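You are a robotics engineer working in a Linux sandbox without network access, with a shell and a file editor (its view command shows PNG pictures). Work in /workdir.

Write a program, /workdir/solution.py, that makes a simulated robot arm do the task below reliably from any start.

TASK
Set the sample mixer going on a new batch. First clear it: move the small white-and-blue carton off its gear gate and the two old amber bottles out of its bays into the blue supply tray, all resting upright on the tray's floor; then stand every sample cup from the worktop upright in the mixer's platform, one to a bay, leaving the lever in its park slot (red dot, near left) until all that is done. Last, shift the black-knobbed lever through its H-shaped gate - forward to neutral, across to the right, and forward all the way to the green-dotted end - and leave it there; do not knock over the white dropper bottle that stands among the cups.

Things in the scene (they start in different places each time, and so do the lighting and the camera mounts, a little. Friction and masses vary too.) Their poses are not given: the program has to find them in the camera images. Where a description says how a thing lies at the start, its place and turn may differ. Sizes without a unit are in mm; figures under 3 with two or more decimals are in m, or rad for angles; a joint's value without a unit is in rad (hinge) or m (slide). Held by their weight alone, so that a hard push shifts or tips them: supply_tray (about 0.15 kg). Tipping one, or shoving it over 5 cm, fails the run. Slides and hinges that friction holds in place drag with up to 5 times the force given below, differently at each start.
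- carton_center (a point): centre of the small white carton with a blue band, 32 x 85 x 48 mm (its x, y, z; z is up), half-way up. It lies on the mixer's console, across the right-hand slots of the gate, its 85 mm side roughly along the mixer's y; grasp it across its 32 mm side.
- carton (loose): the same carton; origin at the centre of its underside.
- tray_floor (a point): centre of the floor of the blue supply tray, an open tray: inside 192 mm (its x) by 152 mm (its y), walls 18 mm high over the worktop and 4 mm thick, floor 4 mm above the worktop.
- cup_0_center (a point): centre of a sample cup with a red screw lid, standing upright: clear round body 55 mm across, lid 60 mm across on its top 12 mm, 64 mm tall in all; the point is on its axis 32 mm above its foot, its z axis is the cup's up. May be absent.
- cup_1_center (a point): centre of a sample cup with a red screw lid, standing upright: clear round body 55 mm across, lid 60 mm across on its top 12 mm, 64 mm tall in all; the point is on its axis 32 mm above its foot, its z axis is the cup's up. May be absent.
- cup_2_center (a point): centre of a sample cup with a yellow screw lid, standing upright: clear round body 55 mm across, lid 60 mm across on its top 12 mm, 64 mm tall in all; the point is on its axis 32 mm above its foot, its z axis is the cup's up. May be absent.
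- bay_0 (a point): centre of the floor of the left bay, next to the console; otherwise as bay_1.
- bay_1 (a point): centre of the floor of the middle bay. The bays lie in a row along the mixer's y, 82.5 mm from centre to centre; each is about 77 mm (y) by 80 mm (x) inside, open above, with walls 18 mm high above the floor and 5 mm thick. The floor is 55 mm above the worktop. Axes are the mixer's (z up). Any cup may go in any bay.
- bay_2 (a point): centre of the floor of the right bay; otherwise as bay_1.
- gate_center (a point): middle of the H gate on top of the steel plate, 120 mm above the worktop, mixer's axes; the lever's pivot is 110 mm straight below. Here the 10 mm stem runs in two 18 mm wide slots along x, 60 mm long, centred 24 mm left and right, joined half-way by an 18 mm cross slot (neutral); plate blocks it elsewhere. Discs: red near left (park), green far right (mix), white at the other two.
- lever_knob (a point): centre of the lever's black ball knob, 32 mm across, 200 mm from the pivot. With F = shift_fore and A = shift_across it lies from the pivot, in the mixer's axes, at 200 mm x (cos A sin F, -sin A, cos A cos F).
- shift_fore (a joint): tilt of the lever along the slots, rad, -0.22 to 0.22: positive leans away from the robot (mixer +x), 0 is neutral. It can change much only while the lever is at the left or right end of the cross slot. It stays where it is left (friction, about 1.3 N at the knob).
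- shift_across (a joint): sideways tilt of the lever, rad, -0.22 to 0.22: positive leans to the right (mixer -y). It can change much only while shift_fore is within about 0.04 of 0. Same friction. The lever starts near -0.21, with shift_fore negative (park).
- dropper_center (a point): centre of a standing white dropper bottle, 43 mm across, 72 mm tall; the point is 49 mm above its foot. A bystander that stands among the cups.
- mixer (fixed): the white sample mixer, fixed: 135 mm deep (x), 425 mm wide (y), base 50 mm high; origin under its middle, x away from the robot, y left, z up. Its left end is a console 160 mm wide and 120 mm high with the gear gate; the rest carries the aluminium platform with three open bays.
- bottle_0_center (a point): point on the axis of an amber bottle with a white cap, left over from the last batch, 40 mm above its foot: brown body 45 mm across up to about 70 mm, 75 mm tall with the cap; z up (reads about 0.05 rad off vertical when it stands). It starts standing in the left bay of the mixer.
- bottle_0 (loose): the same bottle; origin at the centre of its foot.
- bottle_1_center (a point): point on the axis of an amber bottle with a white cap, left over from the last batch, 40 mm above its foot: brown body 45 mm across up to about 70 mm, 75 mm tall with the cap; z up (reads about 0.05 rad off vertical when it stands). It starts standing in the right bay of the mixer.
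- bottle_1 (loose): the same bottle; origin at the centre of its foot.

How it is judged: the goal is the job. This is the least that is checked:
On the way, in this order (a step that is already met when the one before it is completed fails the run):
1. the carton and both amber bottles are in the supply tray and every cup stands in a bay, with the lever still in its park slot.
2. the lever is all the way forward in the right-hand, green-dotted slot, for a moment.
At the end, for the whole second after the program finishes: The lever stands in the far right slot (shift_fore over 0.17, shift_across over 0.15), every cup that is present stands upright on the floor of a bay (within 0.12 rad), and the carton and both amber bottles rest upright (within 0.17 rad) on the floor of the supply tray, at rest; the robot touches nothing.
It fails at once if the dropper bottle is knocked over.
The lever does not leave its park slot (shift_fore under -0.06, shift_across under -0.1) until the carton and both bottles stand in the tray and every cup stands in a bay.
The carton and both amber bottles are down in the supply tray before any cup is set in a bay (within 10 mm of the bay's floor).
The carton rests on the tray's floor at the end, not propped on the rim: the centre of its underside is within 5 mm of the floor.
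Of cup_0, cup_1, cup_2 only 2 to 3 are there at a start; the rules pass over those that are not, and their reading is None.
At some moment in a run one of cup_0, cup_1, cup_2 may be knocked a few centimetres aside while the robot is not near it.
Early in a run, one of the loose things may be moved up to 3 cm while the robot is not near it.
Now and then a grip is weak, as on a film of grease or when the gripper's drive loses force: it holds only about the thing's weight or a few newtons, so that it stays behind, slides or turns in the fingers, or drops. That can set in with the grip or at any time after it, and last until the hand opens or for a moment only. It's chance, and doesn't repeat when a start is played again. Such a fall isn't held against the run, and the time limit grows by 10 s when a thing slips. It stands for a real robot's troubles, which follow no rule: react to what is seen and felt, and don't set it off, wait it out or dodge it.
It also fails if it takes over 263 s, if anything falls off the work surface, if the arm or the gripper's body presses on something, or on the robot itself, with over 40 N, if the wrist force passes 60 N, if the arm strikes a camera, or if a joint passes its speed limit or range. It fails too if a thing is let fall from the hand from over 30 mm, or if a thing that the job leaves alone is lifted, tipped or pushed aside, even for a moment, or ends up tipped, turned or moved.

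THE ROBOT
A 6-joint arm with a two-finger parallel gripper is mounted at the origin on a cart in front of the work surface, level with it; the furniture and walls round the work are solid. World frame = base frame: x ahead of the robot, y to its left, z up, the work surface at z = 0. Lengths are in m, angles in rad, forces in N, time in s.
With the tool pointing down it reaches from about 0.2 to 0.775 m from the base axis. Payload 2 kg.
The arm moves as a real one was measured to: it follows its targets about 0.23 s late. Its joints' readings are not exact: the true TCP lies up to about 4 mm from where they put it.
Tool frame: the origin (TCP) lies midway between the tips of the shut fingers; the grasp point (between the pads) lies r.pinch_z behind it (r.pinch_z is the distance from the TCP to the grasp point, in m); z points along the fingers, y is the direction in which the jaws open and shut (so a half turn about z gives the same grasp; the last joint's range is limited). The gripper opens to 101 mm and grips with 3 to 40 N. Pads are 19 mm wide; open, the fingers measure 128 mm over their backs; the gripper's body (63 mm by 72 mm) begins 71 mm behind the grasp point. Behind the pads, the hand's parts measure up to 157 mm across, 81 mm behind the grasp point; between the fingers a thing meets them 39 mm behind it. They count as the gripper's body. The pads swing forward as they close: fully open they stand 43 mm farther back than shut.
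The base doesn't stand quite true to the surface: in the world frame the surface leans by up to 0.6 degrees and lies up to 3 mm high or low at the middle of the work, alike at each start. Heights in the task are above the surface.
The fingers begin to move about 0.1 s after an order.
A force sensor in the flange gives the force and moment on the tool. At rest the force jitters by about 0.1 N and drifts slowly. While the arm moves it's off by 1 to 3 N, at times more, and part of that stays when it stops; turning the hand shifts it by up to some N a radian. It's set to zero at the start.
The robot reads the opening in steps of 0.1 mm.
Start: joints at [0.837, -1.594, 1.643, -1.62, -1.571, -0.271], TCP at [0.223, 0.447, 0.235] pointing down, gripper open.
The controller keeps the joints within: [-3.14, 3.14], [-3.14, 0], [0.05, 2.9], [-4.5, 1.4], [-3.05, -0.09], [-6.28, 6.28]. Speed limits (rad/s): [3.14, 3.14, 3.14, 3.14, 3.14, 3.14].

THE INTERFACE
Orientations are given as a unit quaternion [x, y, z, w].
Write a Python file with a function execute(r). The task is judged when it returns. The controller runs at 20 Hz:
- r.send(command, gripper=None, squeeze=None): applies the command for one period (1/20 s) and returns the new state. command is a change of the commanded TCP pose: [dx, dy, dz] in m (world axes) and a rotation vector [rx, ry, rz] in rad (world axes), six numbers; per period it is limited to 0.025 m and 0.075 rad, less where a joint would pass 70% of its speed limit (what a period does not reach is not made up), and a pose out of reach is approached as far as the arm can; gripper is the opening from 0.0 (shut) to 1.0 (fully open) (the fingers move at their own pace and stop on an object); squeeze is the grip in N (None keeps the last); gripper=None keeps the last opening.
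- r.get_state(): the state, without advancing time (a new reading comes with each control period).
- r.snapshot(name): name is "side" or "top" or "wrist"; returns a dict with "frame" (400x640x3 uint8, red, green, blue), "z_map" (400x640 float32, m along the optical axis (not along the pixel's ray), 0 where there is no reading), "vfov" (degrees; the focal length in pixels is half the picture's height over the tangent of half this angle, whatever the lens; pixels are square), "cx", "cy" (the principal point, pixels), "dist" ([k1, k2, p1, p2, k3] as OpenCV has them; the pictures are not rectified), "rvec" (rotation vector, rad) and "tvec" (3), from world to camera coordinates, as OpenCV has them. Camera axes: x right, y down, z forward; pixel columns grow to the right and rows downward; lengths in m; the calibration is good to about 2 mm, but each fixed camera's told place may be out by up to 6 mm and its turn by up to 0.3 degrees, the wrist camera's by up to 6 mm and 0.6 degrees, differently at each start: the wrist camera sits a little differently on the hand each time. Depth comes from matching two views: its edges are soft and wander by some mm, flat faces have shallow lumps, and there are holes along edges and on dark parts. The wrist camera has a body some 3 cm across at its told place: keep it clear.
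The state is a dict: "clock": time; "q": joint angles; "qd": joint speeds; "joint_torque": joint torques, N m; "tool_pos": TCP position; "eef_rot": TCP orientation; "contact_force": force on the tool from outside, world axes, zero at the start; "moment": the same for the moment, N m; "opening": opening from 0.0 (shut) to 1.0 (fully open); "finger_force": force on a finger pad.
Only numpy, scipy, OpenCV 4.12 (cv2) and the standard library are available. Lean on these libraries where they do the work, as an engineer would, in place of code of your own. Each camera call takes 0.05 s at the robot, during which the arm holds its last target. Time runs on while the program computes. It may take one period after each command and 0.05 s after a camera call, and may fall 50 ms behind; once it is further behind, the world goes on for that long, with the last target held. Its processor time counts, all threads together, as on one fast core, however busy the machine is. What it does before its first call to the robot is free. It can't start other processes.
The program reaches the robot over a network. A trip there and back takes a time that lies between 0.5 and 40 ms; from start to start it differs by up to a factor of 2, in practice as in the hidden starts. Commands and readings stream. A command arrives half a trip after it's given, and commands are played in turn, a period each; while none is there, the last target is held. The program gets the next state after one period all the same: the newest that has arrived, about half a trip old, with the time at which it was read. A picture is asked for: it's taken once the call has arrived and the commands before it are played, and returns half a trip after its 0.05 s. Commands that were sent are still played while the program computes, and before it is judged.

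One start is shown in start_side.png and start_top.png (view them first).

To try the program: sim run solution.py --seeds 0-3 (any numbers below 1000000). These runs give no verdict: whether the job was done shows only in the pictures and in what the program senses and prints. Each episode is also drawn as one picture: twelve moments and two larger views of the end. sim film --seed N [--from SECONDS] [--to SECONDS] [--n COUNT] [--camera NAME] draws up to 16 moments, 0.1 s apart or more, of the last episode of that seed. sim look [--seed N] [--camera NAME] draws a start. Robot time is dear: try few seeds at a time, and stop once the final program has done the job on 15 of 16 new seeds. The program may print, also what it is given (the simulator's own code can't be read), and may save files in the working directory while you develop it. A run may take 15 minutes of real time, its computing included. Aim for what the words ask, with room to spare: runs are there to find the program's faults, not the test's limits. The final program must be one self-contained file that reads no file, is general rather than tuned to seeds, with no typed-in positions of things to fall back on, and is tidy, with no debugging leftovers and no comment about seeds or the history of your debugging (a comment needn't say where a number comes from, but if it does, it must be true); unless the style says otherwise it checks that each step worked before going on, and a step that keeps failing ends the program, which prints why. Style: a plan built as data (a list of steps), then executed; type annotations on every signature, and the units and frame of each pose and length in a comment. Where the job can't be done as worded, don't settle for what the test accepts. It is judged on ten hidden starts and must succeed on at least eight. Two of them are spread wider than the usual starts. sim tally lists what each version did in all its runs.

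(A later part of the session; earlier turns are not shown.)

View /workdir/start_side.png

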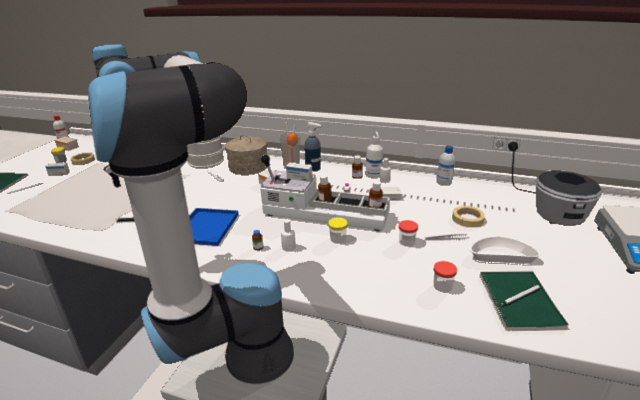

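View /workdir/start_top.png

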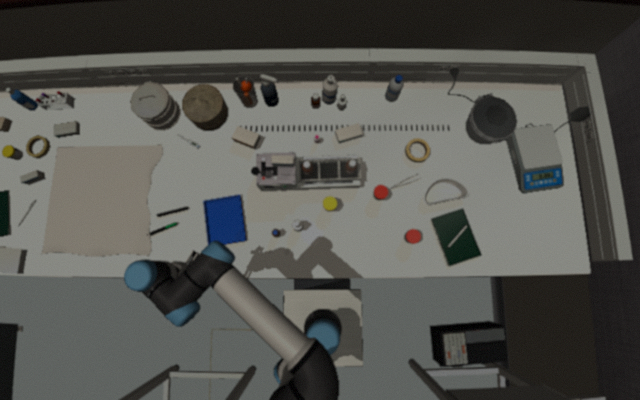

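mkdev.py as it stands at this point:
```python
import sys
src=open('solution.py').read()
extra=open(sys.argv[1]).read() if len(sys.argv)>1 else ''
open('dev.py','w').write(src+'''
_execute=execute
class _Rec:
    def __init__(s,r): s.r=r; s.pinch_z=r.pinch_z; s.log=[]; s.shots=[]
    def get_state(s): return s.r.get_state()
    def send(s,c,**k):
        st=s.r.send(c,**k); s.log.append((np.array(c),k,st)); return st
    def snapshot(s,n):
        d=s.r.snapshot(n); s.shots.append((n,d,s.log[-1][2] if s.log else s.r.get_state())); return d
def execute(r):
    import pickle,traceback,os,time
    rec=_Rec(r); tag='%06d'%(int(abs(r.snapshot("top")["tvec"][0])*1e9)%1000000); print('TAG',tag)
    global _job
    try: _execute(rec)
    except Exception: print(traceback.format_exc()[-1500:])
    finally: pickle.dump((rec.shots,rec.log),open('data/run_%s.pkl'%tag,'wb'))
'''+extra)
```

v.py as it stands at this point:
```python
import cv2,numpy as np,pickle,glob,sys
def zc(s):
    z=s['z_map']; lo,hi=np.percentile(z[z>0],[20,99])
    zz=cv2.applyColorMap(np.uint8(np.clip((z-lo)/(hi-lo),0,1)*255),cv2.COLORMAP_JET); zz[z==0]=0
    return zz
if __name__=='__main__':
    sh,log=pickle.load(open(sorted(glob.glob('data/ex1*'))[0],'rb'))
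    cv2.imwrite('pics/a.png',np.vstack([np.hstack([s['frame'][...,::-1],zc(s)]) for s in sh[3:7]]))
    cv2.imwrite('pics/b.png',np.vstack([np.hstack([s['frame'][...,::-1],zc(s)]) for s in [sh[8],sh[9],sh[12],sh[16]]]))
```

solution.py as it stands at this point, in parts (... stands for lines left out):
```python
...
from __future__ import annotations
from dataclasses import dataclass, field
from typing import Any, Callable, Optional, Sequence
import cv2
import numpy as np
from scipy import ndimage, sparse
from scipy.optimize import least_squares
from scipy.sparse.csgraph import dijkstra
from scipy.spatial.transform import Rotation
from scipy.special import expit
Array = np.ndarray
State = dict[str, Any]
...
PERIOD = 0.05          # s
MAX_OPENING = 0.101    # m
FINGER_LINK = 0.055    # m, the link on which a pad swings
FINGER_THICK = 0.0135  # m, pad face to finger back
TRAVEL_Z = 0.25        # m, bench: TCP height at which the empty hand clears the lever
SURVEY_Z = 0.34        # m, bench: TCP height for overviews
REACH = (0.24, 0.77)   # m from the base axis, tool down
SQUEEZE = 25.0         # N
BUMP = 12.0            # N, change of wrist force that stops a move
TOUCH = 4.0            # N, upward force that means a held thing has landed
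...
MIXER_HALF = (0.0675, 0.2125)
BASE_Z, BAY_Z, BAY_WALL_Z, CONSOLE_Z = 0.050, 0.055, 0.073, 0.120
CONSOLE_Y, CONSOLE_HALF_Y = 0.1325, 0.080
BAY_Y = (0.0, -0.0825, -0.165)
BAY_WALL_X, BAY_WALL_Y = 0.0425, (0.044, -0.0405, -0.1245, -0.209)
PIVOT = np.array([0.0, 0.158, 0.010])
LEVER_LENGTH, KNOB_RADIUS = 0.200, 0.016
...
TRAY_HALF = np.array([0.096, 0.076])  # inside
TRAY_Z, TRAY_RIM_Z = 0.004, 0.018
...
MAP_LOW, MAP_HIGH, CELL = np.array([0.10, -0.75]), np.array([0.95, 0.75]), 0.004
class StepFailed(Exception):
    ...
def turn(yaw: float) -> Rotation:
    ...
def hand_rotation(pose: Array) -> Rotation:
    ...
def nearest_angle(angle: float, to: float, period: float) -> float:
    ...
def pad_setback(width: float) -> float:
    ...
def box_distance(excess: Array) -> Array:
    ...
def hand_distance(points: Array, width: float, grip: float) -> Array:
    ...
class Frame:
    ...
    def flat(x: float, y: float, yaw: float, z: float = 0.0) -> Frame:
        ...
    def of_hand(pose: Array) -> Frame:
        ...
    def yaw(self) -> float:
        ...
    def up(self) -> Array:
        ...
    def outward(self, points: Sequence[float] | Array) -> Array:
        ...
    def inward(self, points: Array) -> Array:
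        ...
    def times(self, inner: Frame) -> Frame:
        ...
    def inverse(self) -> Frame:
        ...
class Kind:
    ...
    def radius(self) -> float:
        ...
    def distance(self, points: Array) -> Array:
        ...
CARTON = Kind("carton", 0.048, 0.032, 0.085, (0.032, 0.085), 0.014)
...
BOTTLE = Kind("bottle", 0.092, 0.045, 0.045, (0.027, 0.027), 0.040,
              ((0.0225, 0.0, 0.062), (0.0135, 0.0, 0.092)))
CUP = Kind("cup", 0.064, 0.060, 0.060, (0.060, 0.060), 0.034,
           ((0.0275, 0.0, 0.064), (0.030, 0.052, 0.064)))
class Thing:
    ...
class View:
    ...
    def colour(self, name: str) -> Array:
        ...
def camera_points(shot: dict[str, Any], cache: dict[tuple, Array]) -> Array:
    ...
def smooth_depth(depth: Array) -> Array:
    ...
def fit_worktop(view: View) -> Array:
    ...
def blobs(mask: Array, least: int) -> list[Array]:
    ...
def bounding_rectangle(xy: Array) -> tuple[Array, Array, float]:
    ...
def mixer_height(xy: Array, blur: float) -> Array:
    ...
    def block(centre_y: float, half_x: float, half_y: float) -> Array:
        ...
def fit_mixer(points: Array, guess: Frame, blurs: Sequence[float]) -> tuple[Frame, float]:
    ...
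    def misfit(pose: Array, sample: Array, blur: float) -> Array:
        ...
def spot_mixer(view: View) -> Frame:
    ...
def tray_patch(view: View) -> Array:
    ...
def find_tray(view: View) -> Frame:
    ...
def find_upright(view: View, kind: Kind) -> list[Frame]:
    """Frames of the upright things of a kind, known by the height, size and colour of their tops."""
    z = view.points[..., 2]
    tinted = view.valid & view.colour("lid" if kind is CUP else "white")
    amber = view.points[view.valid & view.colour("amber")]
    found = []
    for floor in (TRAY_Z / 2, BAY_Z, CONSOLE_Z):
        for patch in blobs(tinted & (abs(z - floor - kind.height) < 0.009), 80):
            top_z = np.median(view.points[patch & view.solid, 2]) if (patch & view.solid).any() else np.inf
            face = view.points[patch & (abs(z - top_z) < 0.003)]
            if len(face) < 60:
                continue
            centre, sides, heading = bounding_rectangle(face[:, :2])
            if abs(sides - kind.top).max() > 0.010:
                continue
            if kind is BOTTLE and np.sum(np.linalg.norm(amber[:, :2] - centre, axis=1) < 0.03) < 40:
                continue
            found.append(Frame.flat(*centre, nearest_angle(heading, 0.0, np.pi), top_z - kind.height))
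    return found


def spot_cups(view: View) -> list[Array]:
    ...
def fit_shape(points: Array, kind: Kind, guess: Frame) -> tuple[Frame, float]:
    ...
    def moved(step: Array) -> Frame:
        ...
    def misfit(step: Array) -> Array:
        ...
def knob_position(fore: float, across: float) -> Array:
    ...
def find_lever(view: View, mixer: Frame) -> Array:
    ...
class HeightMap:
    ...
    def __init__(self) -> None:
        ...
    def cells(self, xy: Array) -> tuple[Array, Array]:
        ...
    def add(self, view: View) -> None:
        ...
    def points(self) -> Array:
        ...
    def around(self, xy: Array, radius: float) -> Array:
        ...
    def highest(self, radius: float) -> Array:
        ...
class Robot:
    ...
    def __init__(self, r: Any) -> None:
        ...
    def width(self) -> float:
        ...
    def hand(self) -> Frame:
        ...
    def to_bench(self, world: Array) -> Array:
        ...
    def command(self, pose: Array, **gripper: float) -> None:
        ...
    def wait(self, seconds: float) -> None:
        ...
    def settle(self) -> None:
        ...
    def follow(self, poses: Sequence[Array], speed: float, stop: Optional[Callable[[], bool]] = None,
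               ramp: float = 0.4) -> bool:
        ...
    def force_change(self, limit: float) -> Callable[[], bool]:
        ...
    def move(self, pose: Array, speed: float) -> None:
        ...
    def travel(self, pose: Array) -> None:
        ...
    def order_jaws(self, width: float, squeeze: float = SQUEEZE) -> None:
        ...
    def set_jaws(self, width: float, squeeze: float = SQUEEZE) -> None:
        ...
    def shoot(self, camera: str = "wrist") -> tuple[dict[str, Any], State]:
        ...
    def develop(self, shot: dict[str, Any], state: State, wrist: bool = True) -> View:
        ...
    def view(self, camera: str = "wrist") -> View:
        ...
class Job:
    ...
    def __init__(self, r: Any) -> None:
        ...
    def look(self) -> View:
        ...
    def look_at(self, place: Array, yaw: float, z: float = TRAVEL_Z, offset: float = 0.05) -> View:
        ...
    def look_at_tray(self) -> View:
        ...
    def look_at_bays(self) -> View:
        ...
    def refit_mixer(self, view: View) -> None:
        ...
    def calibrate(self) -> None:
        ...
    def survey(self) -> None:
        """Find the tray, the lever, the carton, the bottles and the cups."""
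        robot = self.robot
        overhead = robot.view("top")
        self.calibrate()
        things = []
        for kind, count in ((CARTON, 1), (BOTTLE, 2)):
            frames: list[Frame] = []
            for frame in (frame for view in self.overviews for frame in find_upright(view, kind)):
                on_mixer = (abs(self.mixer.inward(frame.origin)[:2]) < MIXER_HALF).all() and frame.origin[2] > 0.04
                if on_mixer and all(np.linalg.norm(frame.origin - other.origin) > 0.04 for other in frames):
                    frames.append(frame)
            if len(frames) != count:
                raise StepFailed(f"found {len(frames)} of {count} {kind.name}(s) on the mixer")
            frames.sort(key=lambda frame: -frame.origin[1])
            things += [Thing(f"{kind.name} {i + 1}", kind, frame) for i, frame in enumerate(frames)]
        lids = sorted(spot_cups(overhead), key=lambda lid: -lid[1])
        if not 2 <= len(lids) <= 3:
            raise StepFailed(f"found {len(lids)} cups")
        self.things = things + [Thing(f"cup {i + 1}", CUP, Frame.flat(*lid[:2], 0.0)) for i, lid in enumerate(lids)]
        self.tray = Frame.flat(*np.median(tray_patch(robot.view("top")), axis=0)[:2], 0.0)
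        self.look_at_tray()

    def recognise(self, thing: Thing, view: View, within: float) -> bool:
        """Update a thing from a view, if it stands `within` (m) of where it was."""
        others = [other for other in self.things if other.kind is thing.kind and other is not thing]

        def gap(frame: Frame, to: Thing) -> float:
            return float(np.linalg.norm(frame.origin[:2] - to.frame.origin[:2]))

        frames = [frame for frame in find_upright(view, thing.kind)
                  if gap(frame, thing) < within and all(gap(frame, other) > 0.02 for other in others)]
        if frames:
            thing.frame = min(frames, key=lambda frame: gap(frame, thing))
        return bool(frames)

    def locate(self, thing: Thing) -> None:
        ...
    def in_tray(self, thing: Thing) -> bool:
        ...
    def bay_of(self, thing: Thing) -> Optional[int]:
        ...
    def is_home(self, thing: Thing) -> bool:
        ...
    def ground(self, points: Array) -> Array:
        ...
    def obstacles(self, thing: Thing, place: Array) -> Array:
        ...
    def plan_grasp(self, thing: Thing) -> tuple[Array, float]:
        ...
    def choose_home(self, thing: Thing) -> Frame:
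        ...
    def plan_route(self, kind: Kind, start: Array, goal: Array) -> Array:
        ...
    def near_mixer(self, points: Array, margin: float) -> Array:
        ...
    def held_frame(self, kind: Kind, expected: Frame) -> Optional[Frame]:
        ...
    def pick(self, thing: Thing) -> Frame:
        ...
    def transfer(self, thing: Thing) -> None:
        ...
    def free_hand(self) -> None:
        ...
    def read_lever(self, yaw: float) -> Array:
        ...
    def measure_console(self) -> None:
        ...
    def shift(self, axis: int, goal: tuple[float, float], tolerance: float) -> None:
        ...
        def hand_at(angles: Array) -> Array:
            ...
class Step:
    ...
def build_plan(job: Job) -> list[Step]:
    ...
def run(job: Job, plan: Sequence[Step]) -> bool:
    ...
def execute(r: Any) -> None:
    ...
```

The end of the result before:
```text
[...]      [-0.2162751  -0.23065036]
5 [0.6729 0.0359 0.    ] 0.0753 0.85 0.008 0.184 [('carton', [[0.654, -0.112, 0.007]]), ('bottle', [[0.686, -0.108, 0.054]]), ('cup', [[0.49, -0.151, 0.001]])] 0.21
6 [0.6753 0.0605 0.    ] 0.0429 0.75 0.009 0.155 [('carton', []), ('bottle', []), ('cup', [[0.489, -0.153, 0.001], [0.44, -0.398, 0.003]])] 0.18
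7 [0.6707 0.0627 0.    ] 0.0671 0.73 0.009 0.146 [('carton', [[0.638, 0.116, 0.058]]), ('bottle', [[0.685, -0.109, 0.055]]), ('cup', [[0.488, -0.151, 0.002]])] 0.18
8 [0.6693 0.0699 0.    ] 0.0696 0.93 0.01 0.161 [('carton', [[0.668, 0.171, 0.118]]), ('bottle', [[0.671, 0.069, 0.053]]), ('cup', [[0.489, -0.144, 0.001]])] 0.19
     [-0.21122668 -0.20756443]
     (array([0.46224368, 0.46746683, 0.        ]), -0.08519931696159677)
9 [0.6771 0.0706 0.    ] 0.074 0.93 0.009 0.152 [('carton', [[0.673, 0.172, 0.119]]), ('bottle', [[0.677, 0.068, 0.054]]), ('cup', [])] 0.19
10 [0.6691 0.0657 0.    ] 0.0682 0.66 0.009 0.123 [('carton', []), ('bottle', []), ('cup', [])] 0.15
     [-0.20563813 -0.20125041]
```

```bash
cd /workdir; python3 - <<'E'
s=open('solution.py').read()
s=s.replace('''            if abs(sides - kind.top).max() > 0.010:
''','''            filled = len(np.unique(face[:, :2] // 0.003, axis=0)) * 0.003 ** 2 / np.prod(kind.top)
            if abs(sides - kind.top).max() > 0.010 or filled < 0.6:
''')
s=s.replace('''for frame in find_upright(view, kind)):''','''for frame in self.upright(view, kind)):''')
s=s.replace('''frames = [frame for frame in find_upright(view, thing.kind)''','''frames = [frame for frame in self.upright(view, thing.kind)''')
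s=s.replace('''    def recognise(''','''    def upright(self, view: View, kind: Kind) -> list[Frame]:
        """The upright things of a kind in a view, less any part of the mixer that looks like one."""
        return [frame for frame in find_upright(view, kind)
                if -0.022 < frame.origin[2] - self.ground(frame.origin[None])[0] < 0.012]

    def recognise(''')
open('solution.py','w').write(s)
E
python3 mkdev.py; time sim run dev.py --seeds 1-2
```

```text
seed 1: ran (78.75 s, 1.0 s of it while the program computed)
  peaks (forces smoothed over 0.04 s; joint_speed as a share of its limit): {'wrist_N': 15.98, 'joint_speed': 0.39}
  printed:
    TAG 743547
     11.2 s  done: survey the scene
       hover [ 0.0005 -0.0002  0.0003] [0.6708 0.17   0.121 ] [0.67  0.17  0.131 0.036 0.   ] 0.052000000000000005
       held 6901 1.0 [0.0001 0.     0.    ] [-0.004 -0.001 -1.   ] 0.0316
       held 6945 1.0 [ 0.0001 -0.0001  0.0001] [-0.     0.002 -1.   ] 0.0316
       touch True 0.0016 26.1833
       placed [0.0006 0.0008 0.0012]
     29.6 s  done: move carton 1 to the tray
       hover [-0.0009  0.0001  0.0003] [0.6734 0.0672 0.0559] [0.674 0.067 0.089 0.6   0.   ] 0.065
       held 5470 0.99 [ 0.0022 -0.002   0.0005] [-0.035  0.032 -0.999] 0.0435
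       held 5505 1.0 [ 0.0018 -0.002   0.0006] [-0.026  0.036 -0.999] 0.0435
       touch True 0.0022 46.175
       placed [0.0017 0.0002 0.0015]
     49.6 s  done: move bottle 1 to the tray
       hover [-0.0002 -0.0002  0.0002] [ 0.6874 -0.1039  0.0558] [ 0.688 -0.104  0.089  0.076  0.   ] 0.065
       held 5447 0.99 [ 0.0025 -0.0002  0.0006] [-0.041 -0.001 -0.999] 0.0428
       held 5505 0.99 [ 0.0021 -0.0018  0.0005] [-0.035  0.021 -0.999] 0.0428
       touch True 0.0022 67.65
     71.1 s  try 1 to move bottle 2 to the tray failed: bottle 2 does not stand where it was put
     73.4 s  try 2 to move bottle 2 to the tray failed: bottle 2 is not standing where it was
     75.3 s  try 3 to move bottle 2 to the tray failed: bottle 2 is not standing where it was
     77.3 s  try 4 to move bottle 2 to the tray failed: bottle 2 is not standing where it was
    Stopping: could not move bottle 2 to the tray.
seed 2: stopped at 162.28 s: the program stopped with an error, or used up its computing time (162.28 s, 1.35 s of it while the program computed)
  peaks (forces smoothed over 0.04 s; joint_speed as a share of its limit): {'wrist_N': 21.95, 'joint_speed': 0.41}
  printed:
    Traceback (most recent call last):
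      File "/workdir/dev.py", line 977, in execute
        finally: pickle.dump((rec.shots,rec.log),open('data/run_%s.pkl'%tag,'wb'))
                 ~~~~~~~~~~~^^^^^^^^^^^^^^^^^^^^^^^^^^^^^^^^^^^^^^^^^^^^^^^^^^^^^^
    OSError: [Errno 27] File too large
    TAG 101046
     11.0 s  done: survey the scene
       hover [-0.0009 -0.0001 -0.0001] [0.589  0.1254 0.1198] [ 0.59   0.126  0.131 -0.171  0.   ] 0.052000000000000005
       held 6805 1.0 [-0.0003 -0.0002  0.0002] [-0.003  0.006 -1.   ] 0.0316
       held 6804 1.0 [-0.0004 -0.0001  0.0004] [-0.001  0.004 -1.   ] 0.0316
       touch True -0.0001 25.9
       placed [0.0012 0.0005 0.0005]
     29.4 s  done: move carton 1 to the tray
       hover [-0.0001  0.0006 -0.0004] [0.5621 0.0286 0.0547] [0.562 0.028 0.089 0.457 0.   ] 0.065
       held 5041 0.98 [-0.0047 -0.0027  0.0004] [ 0.047  0.041 -0.998] 0.0434
       held 4882 1.0 [-0.0046 -0.0018  0.0005] [ 0.047  0.037 -0.998] 0.0434
       touch True 0.0004 44.9917
       placed [ 0.0013 -0.0005  0.0009]
     48.5 s  done: move bottle 1 to the tray
       hover [ 0.0002  0.0004 -0.0001] [ 0.5524 -0.1435  0.0548] [ 0.552 -0.144  0.089 -0.067  0.   ] 0.065
       held 5337 1.0 [ 0.0024 -0.0001  0.0008] [-0.034 -0.008 -0.999] 0.0431
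       held 5331 1.0 [0.0023 0.     0.0008] [-0.033 -0.011 -0.999] 0.0431
       touch True 0.0007 65.45
       placed [ 0.0007 -0.0007  0.0009]
     69.0 s  done: move bottle 2 to the tray
     71.3 s  done: measure the bays
       hover [-0.0001  0.0013 -0.0005] [0.4186 0.077  0.0013] [ 0.419  0.076  0.025 -0.333  0.   ] 0.08
       held 8347 1.0 [-0.0014  0.0001  0.0006] [ 0.001  0.002 -1.   ] 0.0593
       held 8286 1.0 [-0.0013  0.0003  0.0006] [ 0.     0.002 -1.   ] 0.0593
       touch True 0.0008 85.1083
       placed [ 0.0007 -0.0009  0.0006]
     88.4 s  done: stand cup 1 in a bay
       hover [0.0007 0.0004 0.0002] [ 0.3556 -0.2017  0.0014] [ 0.355 -0.202  0.024 -0.072  0.   ] 0.08
       held 8346 1.0 [-0.0012  0.0002  0.0005] [ 0.003  0.004 -1.   ] 0.0593
       held 8449 1.0 [-0.0011 -0.0001  0.0006] [ 0.001 -0.    -1.   ] 0.0593
       touch True 0.0008 103.7667
       placed [ 0.     -0.0016  0.0006]
    107.1 s  done: stand cup 2 in a bay
       hover [-0.0007  0.0007 -0.0002] [ 4.399e-01 -3.889e-01  4.000e-04] [ 0.441 -0.39   0.024 -0.072  0.   ] 0.08
       held 8354 1.0 [-0.001  -0.0001  0.0005] [-0.002  0.003 -1.   ] 0.0593
       held 8293 1.0 [-0.0011  0.0003  0.0005] [ 0.005  0.001 -1.   ] 0.0593
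       touch True 0.0006 121.8583
       placed [ 0.0005 -0.0012  0.0004]
    125.2 s  done: stand cup 3 in a bay
    127.2 s  done: measure the console
       lever [-0.182 -0.203] 128.75
       shift True [-5.1 -0.5  3.6]
       lever [-0.011 -0.205] 137.725
    137.7 s  done: shift forward to neutral
       lever [-0.008 -0.203] 140.0583
       shift True [-2.1  4.4  5.5]
       lever [-0.008  0.199] 150.5833
    150.6 s  done: shift across to the right
       lever [-0.008  0.199] 152.9167
       shift True [-3.6  2.3  4.4]
       lever [0.216 0.198] 162.1917
    162.2 s  done: shift forward to the green dot
    The mixer is loaded and in gear.
seed 1 drawn, picture: /workdir/pics/film_5_1.png
seed 2 drawn, picture: /workdir/pics/film_5_2.png
2 run

real	2m54.331s
user	0m0.033s
sys	0m0.007s
```

View /workdir/pics/film_5_2.png

```bash
cd /workdir; ls -la data; wc -l solution.py; cat > vs.py <<'E'
import pickle,sys,cv2,numpy as np
sh,log=pickle.load(open('data/run_%s.pkl'%sys.argv[1],'rb'))
t0,t1=float(sys.argv[2]),float(sys.argv[3]); ims=[]
for n,d,s in sh:
    if t0<=s['clock']<=t1:
        f=d['frame'] if d['frame'].ndim==3 else cv2.imdecode(d['frame'],1)
        im=f[...,::-1].copy(); cv2.putText(im,'%.1f'%s['clock'],(5,20),0,.7,(0,0,255),2); ims.append(im)
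if len(ims)>12: ims=[ims[int(i)] for i in np.linspace(0,len(ims)-1,12)]
while len(ims)%3: ims.append(ims[0]*0)
cv2.imwrite('pics/a.png',np.vstack([np.hstack(ims[i:i+3]) for i in range(0,len(ims),3)]))
E
python3 vs.py 743547 44 73
```

View /workdir/pics/a.png

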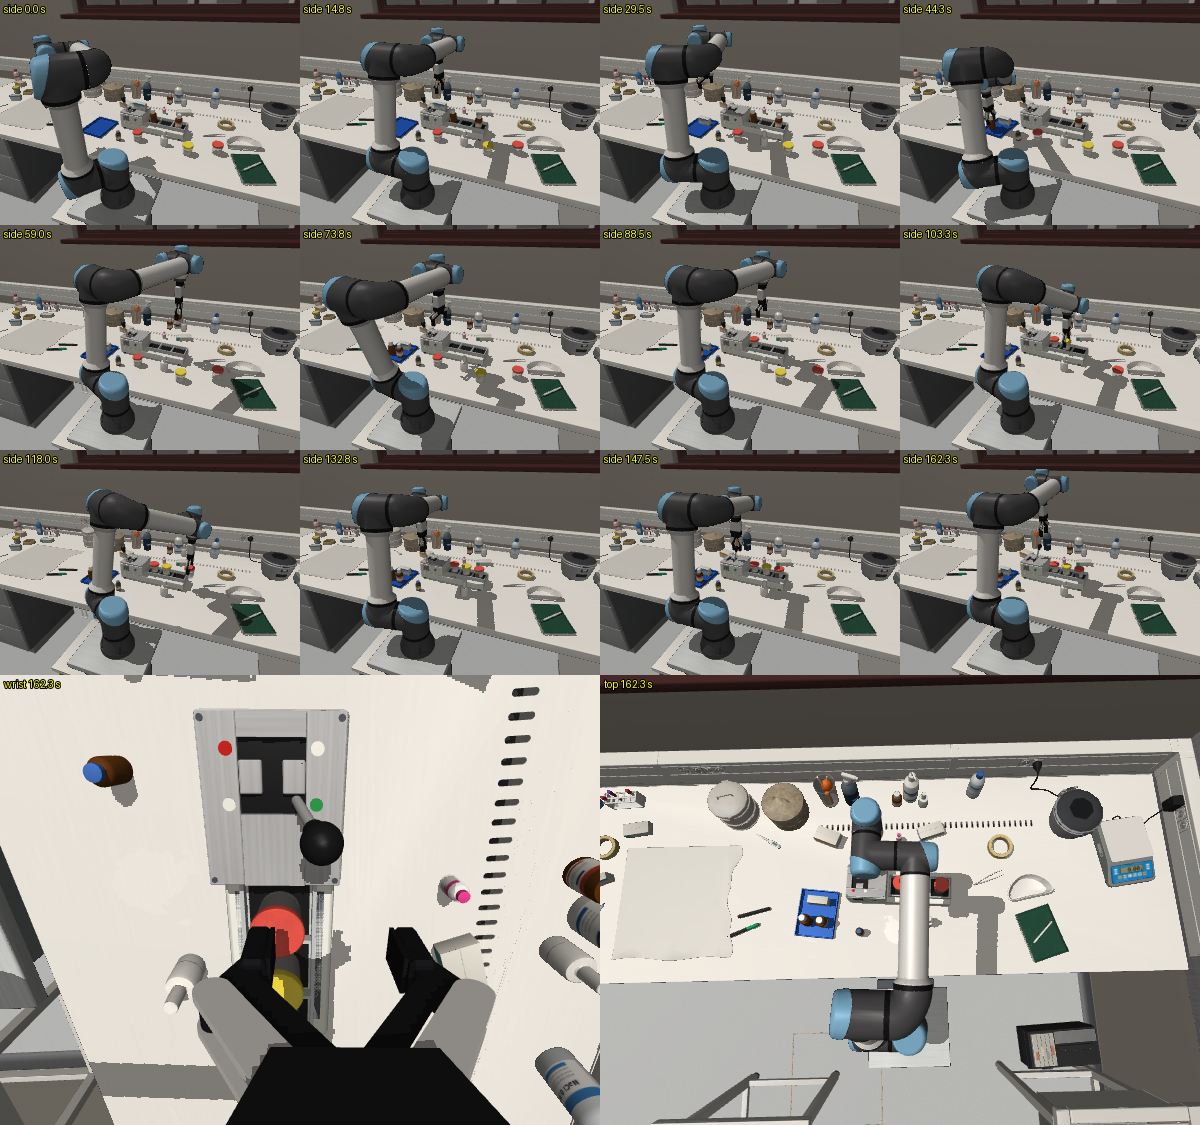

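```text
total 175628
drwxr-xr-x 2 agent agent     4096 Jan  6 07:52 .
drwxr-xr-x 4 agent agent     4096 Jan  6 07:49 ..
-rw-r--r-- 1 agent agent  5377804 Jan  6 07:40 ex0_1799221249121.pkl
-rw-r--r-- 1 agent agent 30823818 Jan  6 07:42 ex1_1799221341268.pkl
-rw-r--r-- 1 agent agent 30823818 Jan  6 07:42 ex1_1799221341508.pkl
-rw-r--r-- 1 agent agent 67108864 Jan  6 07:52 run_101046.pkl
-rw-r--r-- 1 agent agent 45692656 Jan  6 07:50 run_743547.pkl
961 solution.py
```

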